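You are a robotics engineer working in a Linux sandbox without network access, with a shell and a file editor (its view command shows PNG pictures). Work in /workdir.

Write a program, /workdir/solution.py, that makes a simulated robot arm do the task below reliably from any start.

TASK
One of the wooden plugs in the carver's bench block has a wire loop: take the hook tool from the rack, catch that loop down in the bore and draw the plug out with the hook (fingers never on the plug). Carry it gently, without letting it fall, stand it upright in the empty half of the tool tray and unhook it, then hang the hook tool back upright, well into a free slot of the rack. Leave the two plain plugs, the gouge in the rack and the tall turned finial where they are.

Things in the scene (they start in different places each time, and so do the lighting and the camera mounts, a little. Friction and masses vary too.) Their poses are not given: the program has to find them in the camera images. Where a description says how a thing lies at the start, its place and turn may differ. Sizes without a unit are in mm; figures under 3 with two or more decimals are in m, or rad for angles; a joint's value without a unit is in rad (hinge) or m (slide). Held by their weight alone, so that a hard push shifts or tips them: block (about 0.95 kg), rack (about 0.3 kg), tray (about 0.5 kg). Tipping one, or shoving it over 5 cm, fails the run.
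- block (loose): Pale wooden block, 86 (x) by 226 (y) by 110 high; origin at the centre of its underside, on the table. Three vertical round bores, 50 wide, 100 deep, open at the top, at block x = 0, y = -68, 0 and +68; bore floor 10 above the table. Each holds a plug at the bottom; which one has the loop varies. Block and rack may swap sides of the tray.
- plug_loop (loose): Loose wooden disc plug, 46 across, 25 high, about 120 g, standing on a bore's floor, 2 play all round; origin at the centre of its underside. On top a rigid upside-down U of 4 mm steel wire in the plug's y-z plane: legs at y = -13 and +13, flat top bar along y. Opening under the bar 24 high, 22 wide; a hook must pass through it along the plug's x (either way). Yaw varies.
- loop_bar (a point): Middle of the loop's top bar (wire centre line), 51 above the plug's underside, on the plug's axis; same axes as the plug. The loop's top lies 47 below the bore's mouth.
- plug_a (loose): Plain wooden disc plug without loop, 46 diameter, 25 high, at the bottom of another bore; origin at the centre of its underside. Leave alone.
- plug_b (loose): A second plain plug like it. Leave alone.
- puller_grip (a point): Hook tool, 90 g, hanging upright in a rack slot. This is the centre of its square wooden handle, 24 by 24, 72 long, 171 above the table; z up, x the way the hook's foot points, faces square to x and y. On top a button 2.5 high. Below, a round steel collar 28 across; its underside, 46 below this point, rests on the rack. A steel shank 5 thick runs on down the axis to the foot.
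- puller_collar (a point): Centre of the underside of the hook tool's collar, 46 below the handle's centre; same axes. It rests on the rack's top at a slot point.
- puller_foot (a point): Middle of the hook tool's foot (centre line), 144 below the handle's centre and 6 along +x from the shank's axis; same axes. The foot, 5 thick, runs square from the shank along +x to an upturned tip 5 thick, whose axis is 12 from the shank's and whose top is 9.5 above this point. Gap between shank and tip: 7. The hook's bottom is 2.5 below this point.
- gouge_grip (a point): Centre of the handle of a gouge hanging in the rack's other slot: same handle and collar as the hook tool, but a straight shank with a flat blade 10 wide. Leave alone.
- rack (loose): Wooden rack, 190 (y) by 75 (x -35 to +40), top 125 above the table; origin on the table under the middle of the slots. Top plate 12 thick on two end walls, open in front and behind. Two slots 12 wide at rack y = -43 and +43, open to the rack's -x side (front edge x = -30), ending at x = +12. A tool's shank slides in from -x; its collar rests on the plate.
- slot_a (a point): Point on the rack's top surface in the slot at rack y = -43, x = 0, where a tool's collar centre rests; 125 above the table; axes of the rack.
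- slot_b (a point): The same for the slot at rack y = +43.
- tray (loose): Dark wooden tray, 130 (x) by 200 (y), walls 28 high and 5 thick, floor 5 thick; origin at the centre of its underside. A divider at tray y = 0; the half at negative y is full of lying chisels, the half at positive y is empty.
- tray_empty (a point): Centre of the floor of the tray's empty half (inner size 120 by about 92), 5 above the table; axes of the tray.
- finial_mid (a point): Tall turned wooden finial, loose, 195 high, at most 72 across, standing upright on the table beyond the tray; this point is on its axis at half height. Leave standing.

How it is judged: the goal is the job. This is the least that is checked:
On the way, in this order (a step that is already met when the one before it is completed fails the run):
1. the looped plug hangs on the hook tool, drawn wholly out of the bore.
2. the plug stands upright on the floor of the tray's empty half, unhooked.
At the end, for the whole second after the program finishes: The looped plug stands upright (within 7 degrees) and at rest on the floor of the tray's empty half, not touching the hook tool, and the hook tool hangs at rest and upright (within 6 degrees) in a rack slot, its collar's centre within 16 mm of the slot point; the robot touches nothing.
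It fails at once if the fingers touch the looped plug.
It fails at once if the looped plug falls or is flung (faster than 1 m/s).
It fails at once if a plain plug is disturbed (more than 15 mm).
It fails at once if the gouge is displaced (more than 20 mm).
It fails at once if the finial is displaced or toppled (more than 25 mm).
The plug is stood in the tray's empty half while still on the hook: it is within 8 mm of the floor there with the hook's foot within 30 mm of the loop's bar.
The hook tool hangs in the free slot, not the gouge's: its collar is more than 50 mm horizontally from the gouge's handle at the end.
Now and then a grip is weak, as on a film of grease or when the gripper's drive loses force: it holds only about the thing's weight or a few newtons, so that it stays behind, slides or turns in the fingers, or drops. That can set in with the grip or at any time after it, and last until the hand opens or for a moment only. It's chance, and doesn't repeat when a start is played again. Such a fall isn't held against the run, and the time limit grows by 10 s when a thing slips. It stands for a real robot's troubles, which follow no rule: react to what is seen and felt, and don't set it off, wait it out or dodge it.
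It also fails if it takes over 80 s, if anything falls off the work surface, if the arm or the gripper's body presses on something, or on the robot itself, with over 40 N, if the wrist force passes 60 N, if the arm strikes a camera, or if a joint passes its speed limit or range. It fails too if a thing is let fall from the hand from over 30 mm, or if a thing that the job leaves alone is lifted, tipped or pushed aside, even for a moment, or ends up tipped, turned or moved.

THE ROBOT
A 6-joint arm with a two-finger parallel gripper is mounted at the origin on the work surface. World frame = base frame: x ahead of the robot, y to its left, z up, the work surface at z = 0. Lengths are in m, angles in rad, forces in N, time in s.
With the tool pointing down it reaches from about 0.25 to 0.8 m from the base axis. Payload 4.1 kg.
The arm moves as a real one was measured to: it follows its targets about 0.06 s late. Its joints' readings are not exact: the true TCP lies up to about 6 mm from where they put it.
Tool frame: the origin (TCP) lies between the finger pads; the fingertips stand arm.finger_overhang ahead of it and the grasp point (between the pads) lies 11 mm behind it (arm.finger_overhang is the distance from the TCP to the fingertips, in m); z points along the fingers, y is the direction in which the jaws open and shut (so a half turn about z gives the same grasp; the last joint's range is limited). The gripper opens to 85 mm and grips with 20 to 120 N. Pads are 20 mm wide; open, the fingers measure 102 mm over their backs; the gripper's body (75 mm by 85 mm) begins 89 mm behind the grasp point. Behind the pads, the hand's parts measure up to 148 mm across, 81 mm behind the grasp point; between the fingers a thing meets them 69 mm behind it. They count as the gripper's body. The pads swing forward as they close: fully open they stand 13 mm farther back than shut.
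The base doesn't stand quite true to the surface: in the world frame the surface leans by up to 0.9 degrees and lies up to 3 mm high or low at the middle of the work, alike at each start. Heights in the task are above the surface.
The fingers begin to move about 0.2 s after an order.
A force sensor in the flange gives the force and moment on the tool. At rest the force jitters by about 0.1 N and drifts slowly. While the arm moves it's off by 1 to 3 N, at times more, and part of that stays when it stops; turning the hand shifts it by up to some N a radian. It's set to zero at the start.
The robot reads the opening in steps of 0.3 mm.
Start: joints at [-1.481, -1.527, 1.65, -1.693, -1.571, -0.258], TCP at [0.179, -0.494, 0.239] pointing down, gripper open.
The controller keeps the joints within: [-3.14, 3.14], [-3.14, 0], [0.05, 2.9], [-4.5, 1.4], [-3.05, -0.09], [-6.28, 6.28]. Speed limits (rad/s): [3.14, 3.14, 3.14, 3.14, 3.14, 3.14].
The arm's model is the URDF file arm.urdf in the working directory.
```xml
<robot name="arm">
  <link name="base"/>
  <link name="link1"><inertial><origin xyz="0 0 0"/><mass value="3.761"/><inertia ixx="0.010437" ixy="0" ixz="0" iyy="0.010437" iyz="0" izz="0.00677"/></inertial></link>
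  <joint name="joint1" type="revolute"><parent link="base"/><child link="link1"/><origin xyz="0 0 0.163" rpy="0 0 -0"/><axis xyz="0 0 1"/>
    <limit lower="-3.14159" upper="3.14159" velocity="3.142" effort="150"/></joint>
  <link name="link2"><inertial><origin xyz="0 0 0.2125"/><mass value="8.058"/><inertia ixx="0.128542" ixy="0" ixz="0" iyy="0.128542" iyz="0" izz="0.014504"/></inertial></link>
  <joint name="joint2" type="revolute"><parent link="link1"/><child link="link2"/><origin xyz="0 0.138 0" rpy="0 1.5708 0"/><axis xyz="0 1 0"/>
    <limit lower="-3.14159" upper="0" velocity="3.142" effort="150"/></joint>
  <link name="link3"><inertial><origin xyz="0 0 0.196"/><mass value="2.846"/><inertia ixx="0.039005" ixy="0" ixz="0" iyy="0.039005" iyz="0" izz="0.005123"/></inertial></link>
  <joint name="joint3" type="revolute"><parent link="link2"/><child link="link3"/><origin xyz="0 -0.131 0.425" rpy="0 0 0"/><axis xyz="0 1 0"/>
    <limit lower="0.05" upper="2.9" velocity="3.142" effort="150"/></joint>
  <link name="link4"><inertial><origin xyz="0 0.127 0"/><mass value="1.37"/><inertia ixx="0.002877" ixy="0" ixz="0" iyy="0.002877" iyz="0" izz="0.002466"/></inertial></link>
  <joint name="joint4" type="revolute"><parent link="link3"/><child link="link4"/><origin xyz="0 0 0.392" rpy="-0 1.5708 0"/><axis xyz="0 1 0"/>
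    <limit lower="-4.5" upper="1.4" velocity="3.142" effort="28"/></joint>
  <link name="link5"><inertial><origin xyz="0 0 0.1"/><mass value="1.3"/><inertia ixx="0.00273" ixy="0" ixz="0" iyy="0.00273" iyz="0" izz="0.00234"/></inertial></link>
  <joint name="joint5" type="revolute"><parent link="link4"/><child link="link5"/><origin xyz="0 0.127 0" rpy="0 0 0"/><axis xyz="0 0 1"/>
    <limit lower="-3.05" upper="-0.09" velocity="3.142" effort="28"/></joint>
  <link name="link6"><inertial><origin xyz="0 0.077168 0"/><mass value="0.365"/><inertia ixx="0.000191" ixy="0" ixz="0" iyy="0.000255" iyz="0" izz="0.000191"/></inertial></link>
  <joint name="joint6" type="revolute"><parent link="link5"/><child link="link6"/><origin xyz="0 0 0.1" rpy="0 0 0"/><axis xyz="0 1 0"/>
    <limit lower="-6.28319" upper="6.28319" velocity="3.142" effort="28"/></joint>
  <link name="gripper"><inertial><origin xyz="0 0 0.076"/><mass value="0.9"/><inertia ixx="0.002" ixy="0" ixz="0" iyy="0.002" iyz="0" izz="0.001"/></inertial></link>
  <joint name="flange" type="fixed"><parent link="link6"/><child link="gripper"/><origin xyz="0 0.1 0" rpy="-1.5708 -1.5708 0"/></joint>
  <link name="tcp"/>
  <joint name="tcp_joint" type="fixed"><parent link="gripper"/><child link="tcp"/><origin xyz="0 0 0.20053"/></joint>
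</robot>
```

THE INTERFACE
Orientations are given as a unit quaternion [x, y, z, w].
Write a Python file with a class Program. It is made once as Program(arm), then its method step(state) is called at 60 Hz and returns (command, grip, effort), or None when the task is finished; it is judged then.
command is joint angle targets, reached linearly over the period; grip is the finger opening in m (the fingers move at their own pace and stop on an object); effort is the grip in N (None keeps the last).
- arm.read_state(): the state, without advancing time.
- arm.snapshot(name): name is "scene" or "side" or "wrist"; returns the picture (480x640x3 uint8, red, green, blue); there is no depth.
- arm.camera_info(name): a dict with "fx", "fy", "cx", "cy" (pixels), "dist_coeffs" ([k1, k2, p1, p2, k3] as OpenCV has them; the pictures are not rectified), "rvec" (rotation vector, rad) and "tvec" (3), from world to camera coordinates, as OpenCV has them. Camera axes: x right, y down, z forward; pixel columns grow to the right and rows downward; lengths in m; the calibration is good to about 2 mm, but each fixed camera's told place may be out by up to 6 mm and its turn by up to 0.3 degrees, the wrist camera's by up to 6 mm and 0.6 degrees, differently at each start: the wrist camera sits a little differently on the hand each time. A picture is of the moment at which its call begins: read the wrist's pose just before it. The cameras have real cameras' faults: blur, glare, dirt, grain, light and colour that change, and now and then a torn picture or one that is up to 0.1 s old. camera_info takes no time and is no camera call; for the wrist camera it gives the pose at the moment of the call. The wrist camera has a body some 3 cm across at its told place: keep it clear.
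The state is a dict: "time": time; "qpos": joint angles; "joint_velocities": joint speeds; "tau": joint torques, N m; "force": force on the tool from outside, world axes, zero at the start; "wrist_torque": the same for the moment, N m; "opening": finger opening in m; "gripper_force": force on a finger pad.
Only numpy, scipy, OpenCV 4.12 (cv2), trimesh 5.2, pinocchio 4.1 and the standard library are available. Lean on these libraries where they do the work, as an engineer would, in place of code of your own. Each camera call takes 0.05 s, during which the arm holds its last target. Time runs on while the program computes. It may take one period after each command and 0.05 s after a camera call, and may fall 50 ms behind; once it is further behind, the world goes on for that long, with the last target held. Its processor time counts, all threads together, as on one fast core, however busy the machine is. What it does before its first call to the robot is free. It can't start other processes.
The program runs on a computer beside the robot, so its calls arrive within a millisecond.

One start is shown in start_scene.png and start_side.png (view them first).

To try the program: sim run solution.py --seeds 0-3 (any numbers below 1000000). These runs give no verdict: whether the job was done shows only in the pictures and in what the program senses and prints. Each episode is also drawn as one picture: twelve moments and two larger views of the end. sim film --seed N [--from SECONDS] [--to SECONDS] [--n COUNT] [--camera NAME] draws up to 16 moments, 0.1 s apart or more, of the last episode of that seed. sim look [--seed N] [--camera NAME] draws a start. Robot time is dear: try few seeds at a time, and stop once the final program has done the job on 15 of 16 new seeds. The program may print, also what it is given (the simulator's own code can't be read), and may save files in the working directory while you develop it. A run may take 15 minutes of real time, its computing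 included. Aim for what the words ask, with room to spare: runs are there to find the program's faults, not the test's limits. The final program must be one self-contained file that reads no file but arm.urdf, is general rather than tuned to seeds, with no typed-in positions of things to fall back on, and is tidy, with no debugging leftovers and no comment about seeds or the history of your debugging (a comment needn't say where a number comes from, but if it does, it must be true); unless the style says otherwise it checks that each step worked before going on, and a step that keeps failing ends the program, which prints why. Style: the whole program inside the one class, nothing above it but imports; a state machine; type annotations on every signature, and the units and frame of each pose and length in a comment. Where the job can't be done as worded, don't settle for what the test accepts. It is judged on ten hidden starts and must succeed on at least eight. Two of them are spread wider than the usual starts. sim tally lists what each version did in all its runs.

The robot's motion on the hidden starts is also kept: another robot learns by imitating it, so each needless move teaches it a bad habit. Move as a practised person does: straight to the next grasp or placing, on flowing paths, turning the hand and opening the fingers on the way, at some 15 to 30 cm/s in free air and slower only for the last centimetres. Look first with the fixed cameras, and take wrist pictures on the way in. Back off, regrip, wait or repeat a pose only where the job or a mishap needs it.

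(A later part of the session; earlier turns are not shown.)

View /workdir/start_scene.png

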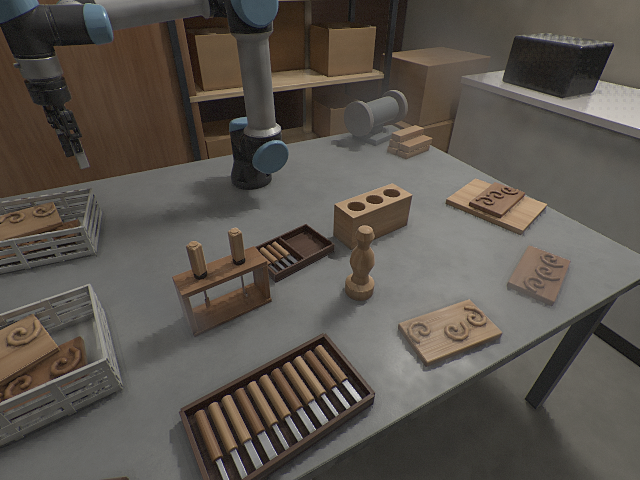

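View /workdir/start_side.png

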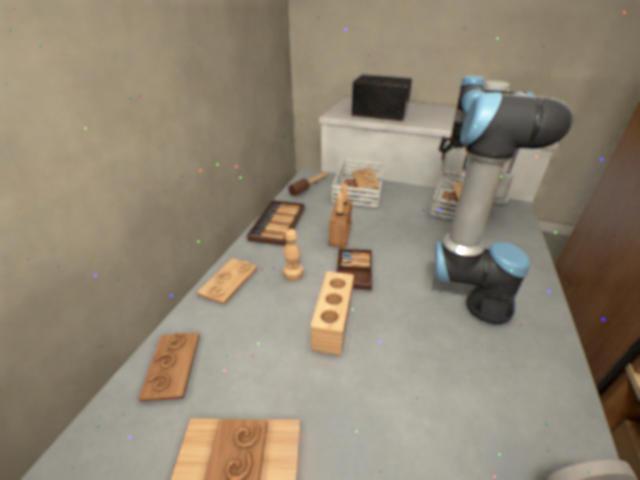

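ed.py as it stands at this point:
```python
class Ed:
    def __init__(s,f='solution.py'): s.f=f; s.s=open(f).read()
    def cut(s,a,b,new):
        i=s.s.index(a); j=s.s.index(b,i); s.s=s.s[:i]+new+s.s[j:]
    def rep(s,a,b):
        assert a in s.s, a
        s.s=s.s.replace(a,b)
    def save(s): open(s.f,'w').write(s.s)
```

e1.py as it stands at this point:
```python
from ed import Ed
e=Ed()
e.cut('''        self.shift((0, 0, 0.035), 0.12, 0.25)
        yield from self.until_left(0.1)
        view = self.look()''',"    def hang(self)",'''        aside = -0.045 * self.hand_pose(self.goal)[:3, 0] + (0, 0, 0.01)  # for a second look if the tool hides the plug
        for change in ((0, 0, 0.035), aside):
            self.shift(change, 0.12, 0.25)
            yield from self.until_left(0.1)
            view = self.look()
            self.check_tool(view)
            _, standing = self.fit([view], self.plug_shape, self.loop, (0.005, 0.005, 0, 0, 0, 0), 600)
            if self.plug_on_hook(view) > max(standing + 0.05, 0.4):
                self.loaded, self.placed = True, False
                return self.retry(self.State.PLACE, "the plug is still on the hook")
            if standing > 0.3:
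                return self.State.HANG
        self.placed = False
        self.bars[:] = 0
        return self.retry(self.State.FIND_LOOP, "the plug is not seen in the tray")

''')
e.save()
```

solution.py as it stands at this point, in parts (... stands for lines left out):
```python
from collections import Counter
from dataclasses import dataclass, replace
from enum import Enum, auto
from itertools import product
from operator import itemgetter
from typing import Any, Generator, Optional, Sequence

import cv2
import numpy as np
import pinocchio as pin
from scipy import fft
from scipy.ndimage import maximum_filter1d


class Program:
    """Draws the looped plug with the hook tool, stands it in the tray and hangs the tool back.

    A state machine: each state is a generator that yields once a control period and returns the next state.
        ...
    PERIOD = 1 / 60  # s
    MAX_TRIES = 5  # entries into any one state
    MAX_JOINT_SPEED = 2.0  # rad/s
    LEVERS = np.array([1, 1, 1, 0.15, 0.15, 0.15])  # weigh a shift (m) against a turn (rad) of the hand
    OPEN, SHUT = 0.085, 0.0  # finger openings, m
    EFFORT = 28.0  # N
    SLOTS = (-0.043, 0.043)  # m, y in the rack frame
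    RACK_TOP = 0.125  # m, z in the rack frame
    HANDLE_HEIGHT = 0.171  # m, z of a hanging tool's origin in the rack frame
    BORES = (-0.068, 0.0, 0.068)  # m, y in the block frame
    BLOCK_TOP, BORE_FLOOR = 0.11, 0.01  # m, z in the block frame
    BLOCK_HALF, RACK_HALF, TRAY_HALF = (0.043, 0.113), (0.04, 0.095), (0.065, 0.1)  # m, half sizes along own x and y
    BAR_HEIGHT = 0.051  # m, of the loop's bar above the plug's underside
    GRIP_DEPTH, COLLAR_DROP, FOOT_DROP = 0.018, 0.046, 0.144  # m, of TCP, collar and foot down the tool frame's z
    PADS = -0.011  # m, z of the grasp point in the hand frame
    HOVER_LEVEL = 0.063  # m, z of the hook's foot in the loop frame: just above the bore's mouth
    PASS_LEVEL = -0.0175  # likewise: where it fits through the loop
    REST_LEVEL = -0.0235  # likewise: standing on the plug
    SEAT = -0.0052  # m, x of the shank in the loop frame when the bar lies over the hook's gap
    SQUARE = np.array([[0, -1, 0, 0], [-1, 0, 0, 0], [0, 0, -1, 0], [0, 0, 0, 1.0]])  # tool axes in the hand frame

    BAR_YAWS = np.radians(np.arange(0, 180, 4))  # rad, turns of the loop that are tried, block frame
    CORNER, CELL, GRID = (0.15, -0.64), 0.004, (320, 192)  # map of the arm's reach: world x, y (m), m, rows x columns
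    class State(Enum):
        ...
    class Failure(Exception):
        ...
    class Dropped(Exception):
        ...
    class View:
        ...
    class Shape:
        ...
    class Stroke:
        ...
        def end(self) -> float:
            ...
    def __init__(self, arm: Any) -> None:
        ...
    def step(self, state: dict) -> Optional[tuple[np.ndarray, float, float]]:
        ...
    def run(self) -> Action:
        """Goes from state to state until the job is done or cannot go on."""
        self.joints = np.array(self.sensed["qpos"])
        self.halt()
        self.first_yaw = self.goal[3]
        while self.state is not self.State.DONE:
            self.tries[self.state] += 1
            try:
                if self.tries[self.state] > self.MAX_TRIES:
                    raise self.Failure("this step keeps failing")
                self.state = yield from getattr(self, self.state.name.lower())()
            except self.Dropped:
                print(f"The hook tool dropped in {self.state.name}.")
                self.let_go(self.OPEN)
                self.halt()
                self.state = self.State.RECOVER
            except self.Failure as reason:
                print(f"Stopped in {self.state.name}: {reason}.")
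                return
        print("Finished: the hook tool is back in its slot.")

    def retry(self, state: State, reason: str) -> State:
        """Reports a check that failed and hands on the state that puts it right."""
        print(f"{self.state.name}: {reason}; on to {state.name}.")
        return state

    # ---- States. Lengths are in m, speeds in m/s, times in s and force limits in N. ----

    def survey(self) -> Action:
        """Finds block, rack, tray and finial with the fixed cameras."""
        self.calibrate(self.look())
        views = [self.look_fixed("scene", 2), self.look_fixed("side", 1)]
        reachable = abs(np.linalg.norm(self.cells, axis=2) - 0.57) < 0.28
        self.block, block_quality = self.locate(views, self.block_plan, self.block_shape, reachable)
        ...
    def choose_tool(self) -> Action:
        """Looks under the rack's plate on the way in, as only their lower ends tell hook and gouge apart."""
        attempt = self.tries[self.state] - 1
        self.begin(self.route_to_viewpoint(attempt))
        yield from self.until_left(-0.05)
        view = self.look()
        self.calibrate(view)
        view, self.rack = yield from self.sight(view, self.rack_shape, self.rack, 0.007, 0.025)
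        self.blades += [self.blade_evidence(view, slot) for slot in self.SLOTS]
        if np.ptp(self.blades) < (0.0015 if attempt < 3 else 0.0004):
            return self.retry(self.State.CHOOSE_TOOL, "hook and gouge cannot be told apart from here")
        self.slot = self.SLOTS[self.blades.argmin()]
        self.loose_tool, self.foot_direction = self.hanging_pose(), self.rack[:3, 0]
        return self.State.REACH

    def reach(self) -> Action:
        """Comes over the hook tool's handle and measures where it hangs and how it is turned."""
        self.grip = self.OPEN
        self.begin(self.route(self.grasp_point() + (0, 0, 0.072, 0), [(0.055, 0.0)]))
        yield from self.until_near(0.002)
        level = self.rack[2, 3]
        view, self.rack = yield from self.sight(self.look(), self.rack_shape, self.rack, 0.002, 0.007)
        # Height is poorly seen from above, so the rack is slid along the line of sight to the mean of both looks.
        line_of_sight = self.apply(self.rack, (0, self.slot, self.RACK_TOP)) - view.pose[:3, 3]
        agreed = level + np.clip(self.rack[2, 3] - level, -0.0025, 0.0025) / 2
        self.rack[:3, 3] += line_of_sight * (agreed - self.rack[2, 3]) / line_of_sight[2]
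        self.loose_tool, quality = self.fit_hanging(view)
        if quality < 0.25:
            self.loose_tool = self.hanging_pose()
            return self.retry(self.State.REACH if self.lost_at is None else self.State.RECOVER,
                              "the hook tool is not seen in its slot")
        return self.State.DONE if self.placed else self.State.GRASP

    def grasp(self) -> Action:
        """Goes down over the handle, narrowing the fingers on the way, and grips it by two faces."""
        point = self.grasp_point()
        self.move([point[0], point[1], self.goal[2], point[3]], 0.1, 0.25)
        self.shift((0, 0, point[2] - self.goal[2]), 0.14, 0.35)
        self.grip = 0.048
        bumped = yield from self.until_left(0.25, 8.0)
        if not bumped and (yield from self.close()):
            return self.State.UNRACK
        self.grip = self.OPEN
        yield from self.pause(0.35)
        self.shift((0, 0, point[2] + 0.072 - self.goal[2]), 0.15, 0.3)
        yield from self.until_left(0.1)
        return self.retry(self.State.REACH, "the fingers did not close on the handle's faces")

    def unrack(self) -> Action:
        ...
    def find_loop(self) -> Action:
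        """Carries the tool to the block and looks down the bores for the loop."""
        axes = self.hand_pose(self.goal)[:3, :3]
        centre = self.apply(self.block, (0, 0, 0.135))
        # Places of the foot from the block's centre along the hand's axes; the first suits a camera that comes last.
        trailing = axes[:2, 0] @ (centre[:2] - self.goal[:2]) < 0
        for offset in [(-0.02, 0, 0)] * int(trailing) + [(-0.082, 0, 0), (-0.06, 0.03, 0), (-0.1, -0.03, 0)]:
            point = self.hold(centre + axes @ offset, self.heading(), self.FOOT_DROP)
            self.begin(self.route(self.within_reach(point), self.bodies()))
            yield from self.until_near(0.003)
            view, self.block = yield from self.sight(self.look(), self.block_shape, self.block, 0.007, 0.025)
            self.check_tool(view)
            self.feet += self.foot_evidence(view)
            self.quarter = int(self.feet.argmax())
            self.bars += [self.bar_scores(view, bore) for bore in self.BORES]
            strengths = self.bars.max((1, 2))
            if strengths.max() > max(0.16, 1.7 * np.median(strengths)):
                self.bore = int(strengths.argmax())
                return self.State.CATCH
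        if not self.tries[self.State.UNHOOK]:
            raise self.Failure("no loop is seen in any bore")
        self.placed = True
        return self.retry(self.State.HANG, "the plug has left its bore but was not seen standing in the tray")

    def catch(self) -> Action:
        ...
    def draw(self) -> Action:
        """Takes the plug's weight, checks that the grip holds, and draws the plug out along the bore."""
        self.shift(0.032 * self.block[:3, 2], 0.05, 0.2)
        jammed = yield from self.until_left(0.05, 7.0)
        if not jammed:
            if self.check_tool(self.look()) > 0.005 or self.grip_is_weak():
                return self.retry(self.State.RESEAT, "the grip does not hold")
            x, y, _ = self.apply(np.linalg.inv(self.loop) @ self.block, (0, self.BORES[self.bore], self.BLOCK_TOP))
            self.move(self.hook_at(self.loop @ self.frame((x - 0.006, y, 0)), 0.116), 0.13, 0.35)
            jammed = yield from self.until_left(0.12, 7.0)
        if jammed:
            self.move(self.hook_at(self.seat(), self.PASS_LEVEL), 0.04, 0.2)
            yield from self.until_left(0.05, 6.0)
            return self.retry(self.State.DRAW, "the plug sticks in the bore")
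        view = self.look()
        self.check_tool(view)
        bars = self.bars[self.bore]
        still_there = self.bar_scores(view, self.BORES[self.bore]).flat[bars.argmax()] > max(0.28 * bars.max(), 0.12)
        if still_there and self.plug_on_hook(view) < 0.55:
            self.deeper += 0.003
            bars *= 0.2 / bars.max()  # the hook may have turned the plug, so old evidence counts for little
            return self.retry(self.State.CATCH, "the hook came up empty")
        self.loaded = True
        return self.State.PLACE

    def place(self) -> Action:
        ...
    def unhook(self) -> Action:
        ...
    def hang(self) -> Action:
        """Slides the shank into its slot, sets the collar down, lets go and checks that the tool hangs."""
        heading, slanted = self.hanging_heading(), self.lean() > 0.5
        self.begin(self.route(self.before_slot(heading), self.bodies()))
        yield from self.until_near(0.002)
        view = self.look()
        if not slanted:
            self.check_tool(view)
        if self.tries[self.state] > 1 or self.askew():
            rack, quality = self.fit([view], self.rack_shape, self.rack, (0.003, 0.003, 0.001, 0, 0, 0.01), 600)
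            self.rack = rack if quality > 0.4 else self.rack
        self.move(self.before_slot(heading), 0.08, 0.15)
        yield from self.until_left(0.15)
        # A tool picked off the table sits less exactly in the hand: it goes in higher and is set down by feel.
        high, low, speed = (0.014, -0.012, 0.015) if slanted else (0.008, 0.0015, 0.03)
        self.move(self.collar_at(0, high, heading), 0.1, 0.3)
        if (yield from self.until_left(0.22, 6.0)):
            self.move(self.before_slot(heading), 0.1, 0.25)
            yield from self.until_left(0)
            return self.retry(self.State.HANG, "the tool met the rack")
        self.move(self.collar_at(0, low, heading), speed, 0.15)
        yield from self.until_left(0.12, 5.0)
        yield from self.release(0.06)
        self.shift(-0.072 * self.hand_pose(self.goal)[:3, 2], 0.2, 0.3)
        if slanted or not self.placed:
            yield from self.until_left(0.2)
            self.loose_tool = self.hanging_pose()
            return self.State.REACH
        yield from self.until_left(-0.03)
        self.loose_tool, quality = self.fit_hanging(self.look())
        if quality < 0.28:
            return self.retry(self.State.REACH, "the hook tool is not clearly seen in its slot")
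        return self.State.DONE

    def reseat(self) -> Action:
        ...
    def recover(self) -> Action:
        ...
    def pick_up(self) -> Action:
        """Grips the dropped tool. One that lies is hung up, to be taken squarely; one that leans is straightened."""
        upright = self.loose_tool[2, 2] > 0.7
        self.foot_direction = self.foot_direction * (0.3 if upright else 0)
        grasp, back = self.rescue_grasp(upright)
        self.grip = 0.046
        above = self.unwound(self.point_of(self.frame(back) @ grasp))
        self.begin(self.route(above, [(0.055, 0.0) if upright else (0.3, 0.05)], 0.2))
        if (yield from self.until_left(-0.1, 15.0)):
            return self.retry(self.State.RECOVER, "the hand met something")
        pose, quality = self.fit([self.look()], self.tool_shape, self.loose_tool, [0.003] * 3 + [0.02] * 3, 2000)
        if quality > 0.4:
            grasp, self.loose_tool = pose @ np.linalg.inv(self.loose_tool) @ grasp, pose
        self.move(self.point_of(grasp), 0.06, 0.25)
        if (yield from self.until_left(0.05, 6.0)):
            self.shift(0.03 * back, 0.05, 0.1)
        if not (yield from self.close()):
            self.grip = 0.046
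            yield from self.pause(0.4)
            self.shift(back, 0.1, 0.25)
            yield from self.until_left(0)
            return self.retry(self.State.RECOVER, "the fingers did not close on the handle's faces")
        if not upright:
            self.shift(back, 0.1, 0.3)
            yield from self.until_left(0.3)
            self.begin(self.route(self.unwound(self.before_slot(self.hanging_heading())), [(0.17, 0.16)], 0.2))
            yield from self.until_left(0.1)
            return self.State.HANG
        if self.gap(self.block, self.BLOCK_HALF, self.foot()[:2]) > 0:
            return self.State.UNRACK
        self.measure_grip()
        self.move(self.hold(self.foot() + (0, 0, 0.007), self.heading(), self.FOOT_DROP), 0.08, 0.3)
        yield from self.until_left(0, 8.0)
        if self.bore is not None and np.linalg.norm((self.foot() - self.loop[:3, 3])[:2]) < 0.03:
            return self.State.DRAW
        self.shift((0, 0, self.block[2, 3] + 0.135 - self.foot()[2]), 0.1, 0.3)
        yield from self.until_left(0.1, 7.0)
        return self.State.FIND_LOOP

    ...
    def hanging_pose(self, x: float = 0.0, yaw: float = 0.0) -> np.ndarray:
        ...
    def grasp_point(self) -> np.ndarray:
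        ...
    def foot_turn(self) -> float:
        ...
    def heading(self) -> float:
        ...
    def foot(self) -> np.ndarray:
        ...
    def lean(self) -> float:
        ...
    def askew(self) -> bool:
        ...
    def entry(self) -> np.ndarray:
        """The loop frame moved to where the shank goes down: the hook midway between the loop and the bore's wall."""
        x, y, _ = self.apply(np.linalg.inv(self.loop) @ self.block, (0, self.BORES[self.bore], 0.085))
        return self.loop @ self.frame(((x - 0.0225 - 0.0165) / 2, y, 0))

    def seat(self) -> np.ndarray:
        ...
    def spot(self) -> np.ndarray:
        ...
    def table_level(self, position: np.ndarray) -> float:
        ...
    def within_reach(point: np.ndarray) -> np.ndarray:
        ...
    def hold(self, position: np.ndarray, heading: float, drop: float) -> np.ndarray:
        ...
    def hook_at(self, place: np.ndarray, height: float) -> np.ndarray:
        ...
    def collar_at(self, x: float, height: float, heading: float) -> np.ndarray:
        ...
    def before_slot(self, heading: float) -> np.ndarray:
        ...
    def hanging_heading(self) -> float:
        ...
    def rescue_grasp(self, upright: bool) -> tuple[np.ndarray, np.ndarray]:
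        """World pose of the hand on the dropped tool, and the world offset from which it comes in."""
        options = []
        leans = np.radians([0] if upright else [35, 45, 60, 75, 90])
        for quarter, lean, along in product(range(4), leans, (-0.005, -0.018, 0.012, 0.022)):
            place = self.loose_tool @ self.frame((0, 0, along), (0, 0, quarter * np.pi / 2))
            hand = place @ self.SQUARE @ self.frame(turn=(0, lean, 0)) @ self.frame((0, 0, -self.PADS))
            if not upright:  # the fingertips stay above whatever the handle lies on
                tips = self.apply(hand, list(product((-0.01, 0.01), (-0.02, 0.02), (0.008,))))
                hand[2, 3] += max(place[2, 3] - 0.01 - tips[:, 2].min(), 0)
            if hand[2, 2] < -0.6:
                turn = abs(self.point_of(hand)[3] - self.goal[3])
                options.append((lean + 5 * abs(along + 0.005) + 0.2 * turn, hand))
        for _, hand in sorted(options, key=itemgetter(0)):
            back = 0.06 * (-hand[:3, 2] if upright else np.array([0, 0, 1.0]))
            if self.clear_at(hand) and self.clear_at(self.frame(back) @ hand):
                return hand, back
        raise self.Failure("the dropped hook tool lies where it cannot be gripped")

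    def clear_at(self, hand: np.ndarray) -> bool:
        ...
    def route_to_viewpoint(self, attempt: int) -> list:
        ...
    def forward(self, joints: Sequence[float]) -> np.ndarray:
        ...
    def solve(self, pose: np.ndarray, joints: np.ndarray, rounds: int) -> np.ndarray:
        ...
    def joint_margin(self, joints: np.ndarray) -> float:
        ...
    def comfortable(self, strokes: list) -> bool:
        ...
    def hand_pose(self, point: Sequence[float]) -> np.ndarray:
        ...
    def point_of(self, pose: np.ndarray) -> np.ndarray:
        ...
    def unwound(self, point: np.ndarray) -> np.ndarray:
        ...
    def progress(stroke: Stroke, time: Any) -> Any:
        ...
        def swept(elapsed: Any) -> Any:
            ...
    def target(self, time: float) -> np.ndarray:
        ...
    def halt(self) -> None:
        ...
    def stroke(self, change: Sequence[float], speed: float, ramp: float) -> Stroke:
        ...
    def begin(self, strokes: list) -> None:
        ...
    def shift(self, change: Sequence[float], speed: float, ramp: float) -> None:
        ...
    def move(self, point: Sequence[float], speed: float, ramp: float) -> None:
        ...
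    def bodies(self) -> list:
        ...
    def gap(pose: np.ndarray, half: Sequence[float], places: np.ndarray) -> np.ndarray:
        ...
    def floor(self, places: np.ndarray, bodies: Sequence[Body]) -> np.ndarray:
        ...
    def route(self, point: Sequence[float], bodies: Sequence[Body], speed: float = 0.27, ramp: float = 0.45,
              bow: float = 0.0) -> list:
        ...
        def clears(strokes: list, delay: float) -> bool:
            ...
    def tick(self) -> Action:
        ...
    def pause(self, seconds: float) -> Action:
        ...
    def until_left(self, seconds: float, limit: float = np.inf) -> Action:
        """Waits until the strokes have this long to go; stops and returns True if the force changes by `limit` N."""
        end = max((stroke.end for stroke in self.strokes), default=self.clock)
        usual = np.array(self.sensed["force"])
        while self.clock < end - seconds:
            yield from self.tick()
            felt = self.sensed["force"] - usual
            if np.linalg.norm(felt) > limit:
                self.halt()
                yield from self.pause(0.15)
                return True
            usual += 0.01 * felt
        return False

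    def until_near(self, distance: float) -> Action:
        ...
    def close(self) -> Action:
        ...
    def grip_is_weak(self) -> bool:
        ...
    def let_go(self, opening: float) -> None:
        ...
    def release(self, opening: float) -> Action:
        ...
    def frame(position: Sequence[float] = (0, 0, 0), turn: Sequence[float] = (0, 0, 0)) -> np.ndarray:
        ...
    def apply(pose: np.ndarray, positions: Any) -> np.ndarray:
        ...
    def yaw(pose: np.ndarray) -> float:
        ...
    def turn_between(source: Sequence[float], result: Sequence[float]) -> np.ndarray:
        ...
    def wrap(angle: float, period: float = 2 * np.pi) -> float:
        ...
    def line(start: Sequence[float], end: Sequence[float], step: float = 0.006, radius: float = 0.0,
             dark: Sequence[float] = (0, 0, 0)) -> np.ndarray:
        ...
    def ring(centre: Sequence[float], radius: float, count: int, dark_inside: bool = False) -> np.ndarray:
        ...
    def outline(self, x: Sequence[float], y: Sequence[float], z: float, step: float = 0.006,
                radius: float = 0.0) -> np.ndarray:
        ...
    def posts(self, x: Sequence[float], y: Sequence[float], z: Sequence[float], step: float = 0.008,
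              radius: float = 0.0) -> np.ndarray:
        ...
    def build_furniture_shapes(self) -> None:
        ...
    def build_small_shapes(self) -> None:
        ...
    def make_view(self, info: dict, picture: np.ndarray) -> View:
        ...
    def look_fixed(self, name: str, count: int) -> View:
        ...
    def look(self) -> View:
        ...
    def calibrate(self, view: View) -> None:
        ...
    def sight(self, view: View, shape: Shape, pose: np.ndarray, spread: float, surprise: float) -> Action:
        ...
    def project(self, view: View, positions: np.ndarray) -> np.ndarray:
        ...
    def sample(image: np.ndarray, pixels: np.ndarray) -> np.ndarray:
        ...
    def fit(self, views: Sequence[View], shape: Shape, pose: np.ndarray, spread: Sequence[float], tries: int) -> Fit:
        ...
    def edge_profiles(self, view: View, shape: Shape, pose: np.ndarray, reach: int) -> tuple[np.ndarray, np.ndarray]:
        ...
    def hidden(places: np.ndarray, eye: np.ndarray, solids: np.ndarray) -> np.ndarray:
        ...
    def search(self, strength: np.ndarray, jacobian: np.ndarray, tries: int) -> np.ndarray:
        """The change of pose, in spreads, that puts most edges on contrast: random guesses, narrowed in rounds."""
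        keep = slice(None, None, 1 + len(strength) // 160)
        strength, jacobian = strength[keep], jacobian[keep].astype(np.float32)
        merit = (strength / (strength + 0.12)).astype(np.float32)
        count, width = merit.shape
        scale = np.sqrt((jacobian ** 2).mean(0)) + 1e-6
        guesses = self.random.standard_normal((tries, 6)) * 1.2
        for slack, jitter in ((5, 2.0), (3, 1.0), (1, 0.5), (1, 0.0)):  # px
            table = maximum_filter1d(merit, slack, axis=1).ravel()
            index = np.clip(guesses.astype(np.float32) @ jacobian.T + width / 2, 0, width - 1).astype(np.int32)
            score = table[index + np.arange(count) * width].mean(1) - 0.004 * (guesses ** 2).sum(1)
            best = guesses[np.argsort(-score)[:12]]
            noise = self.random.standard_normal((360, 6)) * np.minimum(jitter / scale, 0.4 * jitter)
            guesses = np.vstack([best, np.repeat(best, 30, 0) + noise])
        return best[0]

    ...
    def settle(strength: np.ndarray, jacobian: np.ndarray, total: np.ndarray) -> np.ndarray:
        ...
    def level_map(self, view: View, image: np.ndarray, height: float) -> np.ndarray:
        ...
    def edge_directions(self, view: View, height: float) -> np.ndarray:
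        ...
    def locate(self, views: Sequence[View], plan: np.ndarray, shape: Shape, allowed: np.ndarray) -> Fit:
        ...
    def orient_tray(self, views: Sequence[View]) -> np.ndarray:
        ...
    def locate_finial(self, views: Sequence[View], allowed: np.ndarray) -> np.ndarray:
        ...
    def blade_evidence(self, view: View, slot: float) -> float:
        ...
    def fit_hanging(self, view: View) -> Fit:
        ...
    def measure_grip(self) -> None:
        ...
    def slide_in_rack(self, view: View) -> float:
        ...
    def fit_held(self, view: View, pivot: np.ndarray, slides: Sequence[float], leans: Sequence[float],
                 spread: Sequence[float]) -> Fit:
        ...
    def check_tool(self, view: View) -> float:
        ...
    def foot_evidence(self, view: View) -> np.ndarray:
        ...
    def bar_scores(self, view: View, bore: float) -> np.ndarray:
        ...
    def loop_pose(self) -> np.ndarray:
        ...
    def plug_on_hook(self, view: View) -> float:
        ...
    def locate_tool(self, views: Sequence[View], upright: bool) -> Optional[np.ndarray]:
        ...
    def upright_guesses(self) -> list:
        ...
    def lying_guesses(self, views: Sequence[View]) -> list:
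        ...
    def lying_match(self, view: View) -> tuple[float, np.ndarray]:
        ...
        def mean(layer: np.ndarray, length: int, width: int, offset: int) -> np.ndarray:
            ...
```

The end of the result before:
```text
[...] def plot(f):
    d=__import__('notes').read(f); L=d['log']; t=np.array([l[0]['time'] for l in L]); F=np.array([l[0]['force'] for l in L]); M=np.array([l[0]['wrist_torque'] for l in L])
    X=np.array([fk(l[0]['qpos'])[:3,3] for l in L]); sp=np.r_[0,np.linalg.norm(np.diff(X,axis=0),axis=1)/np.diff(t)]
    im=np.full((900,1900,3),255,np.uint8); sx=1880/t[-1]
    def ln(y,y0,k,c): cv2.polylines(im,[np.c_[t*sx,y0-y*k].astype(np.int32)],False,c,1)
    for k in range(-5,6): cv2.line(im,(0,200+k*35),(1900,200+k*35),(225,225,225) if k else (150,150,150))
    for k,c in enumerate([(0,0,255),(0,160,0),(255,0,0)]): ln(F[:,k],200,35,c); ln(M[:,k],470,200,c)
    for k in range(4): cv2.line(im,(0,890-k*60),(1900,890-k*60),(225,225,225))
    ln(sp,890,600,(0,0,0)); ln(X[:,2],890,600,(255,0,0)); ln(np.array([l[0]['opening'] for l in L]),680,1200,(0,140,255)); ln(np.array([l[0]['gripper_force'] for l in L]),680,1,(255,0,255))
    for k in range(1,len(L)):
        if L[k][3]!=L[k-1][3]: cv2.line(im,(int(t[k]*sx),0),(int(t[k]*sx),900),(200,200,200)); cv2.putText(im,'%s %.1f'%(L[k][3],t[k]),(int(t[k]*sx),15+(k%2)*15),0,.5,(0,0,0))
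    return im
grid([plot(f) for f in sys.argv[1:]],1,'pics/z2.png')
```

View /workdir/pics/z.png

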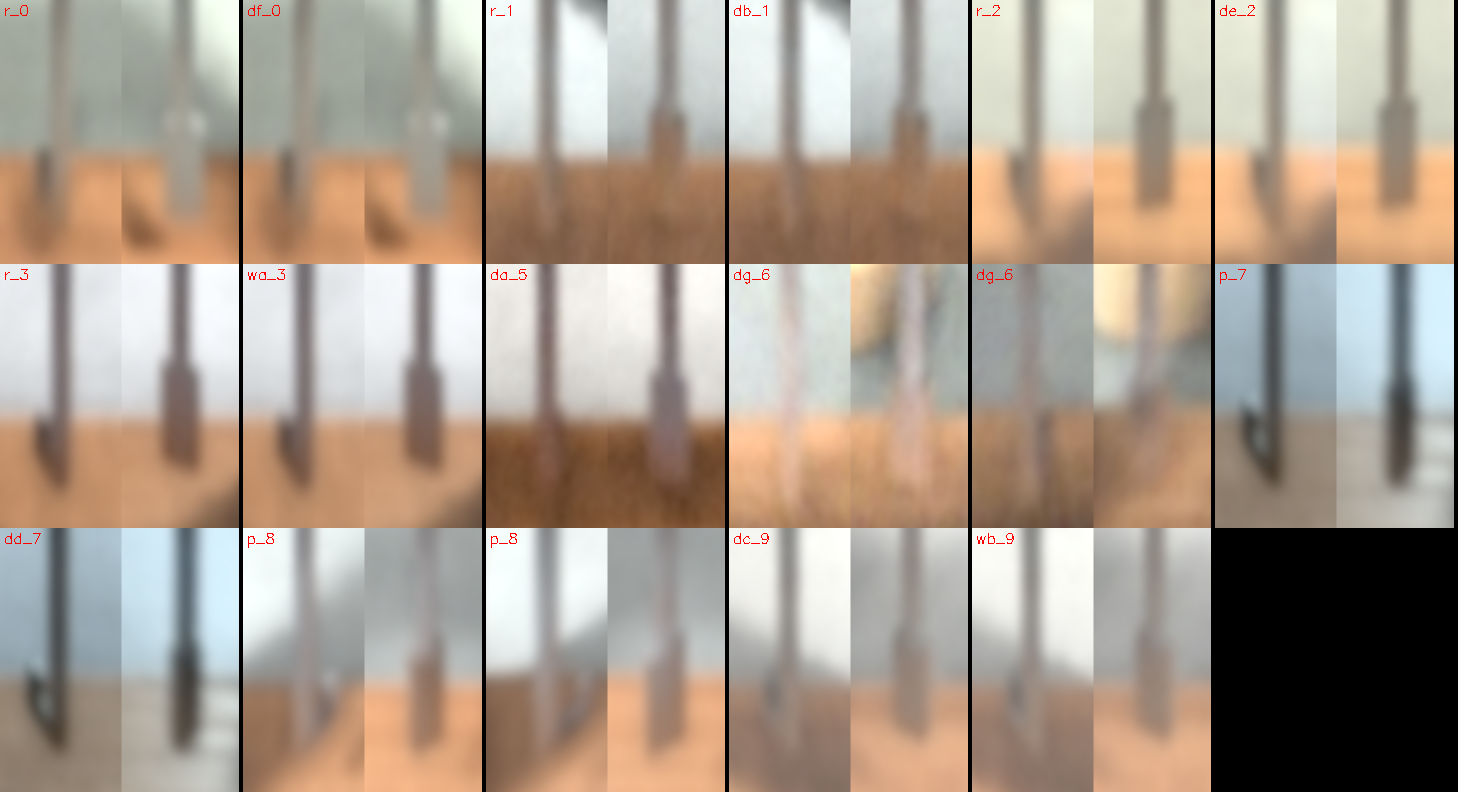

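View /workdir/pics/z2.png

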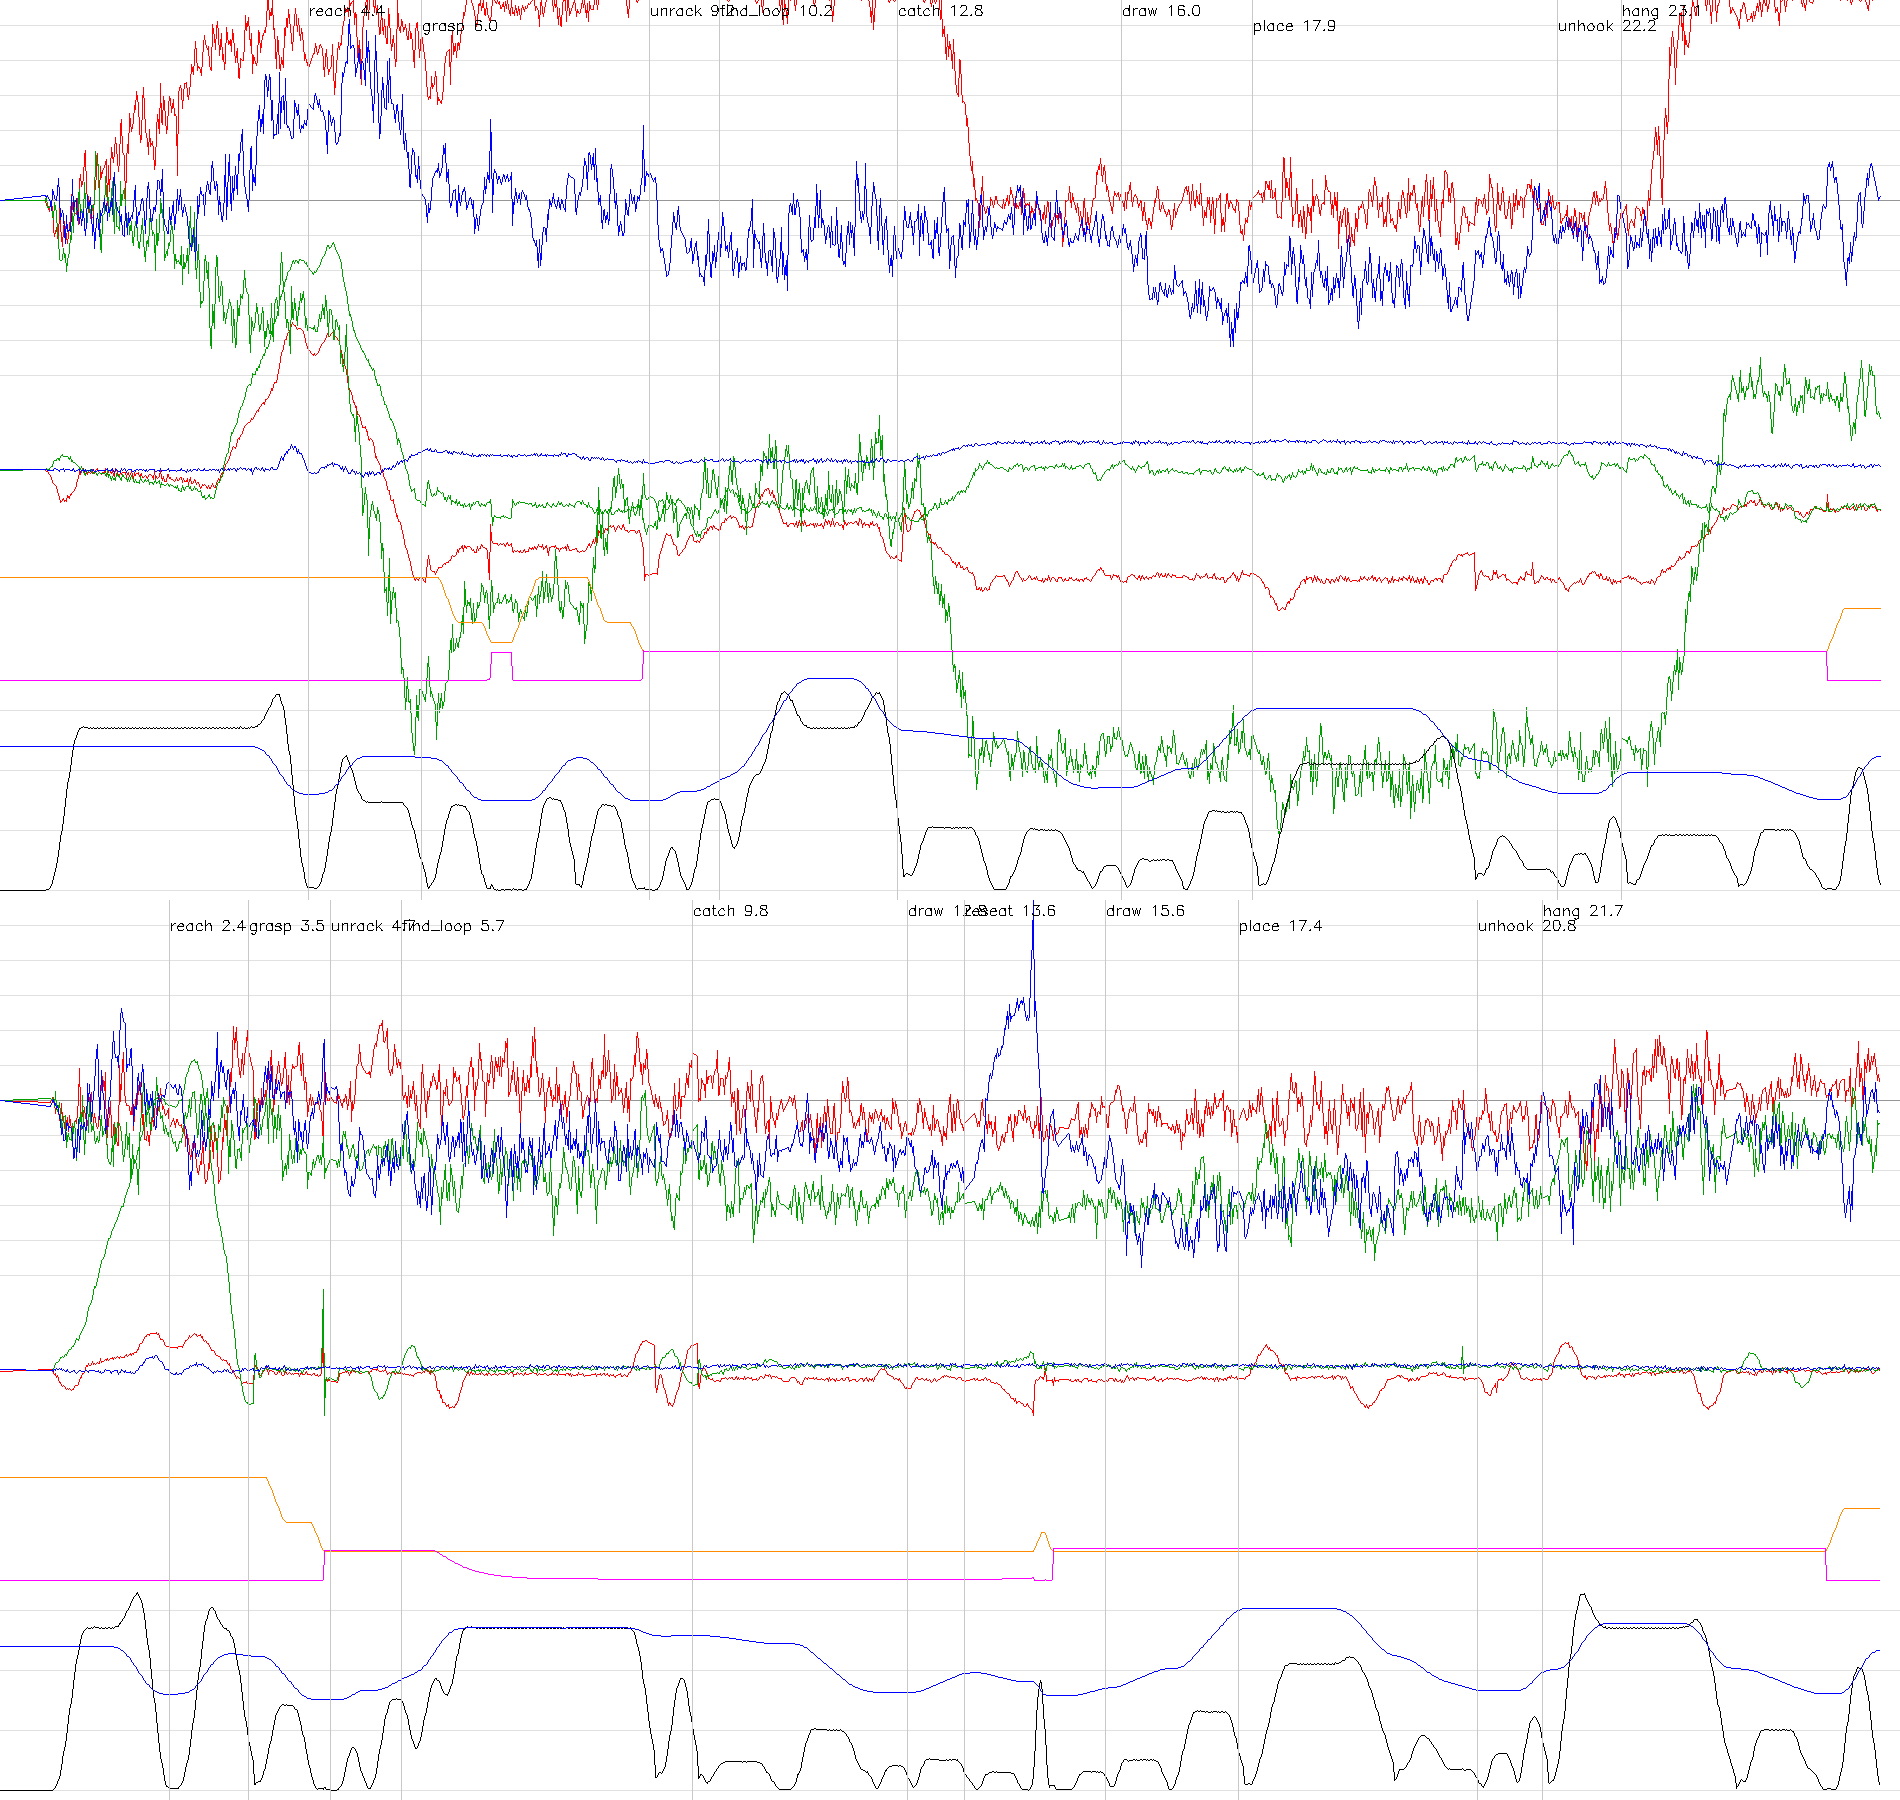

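```bash
cd /workdir && cat > e1.py <<'E'
from ed import Ed
e=Ed()
e.rep('''        if np.ptp(self.blades) < (0.0015 if attempt < 3 else 0.0004):
''','''        plain = self.blades.max() > 0.0026 or self.blades.min() < -0.0012  # one clearly has a blade, or clearly none
        if not (np.ptp(self.blades) > 0.0015 and plain or attempt > 2 and np.ptp(self.blades) > 0.0005):
''')
e.rep("            usual += 0.01 * felt\n","            usual += (0.03, 0.03, 0.01) * felt  # the sensor drifts, most of all sideways as the hand turns\n")
e.rep('''    PADS = -0.011''','''    STANDOFF = 0.072  # m back along the fingers from the grip: the fingertips then clear the handle
    PADS = -0.011''')
e.rep("self.grasp_point() + (0, 0, 0.072, 0)","self.grasp_point() + (0, 0, self.STANDOFF, 0)")
e.rep("point[2] + 0.072 - self.goal[2]","point[2] + self.STANDOFF - self.goal[2]")
e.rep("self.shift(-0.072 * self.hand_pose","self.shift(-self.STANDOFF * self.hand_pose")
e.rep("    # ---- States. Lengths are in m, speeds in m/s, times in s and force limits in N. ----\n","""    # ---- States. Lengths are in m and force limits in N. A shift is in the world frame; a shift or move is
    # followed by its speed (m/s) and its ramp (s), and waiting until some time is left blends it into the next. ----
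""")
e.rep("centre = self.apply(self.block, (0, 0, 0.135))\n","centre = self.apply(self.block, (0, 0, self.BLOCK_TOP + 0.025))\n")
e.rep("self.block[2, 3] + 0.135 - self.foot()[2]","self.block[2, 3] + self.BLOCK_TOP + 0.025 - self.foot()[2]")
e.rep('''            self.move(self.hook_at(self.loop @ self.frame((x - 0.006, y, 0)), 0.116), 0.13, 0.35)
''','''            on_axis = self.loop @ self.frame((x - 0.006, y, 0))  # the hook's gap, not its shank, on the bore's axis
            self.move(self.hook_at(on_axis, 0.116), 0.13, 0.35)
''')
e.rep('''        return self.loop @ self.frame(((x - 0.0225 - 0.0165) / 2, y, 0))''','''        at_wall, at_bar = x - 0.0225, -0.0165  # x of the shank, loop frame, at which the hook would touch either
        return self.loop @ self.frame(((at_wall + at_bar) / 2, y, 0))''')
e.save()
E
python3 e1.py; awk 'length>120{print FILENAME": "FNR": "length}' solution.py
python3 - <<'E'
import ast
t=ast.parse(open('/workdir/solution.py').read())
print([type(n).__name__ for n in t.body])
for n in ast.walk(t):
    if isinstance(n,ast.Lambda): print('lambda',n.lineno)
    if isinstance(n,ast.FunctionDef):
        if n.returns is None or any(a.annotation is None for a in n.args.args if a.arg!='self'): print('unannotated',n.name)
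src=open('/workdir/solution.py').read()
import re
for n in ast.walk(t):
    if isinstance(n,ast.FunctionDef) and len(re.findall(r'\b'+n.name+r'\b',src,re.I))<2: print('unused',n.name)
for n in set(re.findall(r'\b[A-Z][A-Z_]{2,}\b',src))|{'Counter','replace','auto','itemgetter','Optional','Sequence','Generator','fft','maximum_filter1d','Body'}:
    if len(re.findall(r'\b'+n+r'\b',src))<2: print('once',n)
E
OMP_NUM_THREADS=1 python3 mc.py 1.2 40 | sed 's/Finished: the hook tool is back in its slot.//' | grep -v "err 0 .*clear \([6-9]\|1.\) ('gouge'"; sim run solution.py --seeds 104-107
```

```text
['ImportFrom', 'ImportFrom', 'ImportFrom', 'ImportFrom', 'ImportFrom', 'ImportFrom', 'Import', 'Import', 'Import', 'ImportFrom', 'ImportFrom', 'ClassDef']
unused __init__
once INTER_LINEAR
once BORDER_REPLICATE
once RGB
once LOCAL_WORLD_ALIGNED
time [18.6 21.3 24.8] q6 3.8978650281931184
seed 104: ran (23.2 s, 0.57 s of it while the program computed)
  peaks (forces smoothed over 0.04 s; joint_speed as a share of its limit): {'wrist_N': 2.97, 'joint_speed': 0.64}
  printed:
    CHOOSE_TOOL: hook and gouge cannot be told apart from here; on to CHOOSE_TOOL.
    Finished: the hook tool is back in its slot.
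seed 105: ran (24.05 s, 0.43 s of it while the program computed)
  peaks (forces smoothed over 0.04 s; joint_speed as a share of its limit): {'wrist_N': 3.1, 'joint_speed': 0.46}
  printed:
    Finished: the hook tool is back in its slot.
seed 106: ran (23.78 s, 0.93 s of it while the program computed)
  peaks (forces smoothed over 0.04 s; joint_speed as a share of its limit): {'wrist_N': 3.39, 'joint_speed': 0.55}
  printed:
    Finished: the hook tool is back in its slot.
seed 107: ran (22.29 s, 0.54 s of it while the program computed)
  peaks (forces smoothed over 0.04 s; joint_speed as a share of its limit): {'wrist_N': 3.09, 'joint_speed': 0.64}
  printed:
    Finished: the hook tool is back in its slot.
seed 104 drawn, picture: /workdir/pics/film_52_104.png
seed 105 drawn, picture: /workdir/pics/film_52_105.png
seed 106 drawn, picture: /workdir/pics/film_52_106.png
seed 107 drawn, picture: /workdir/pics/film_52_107.png
4 run
```

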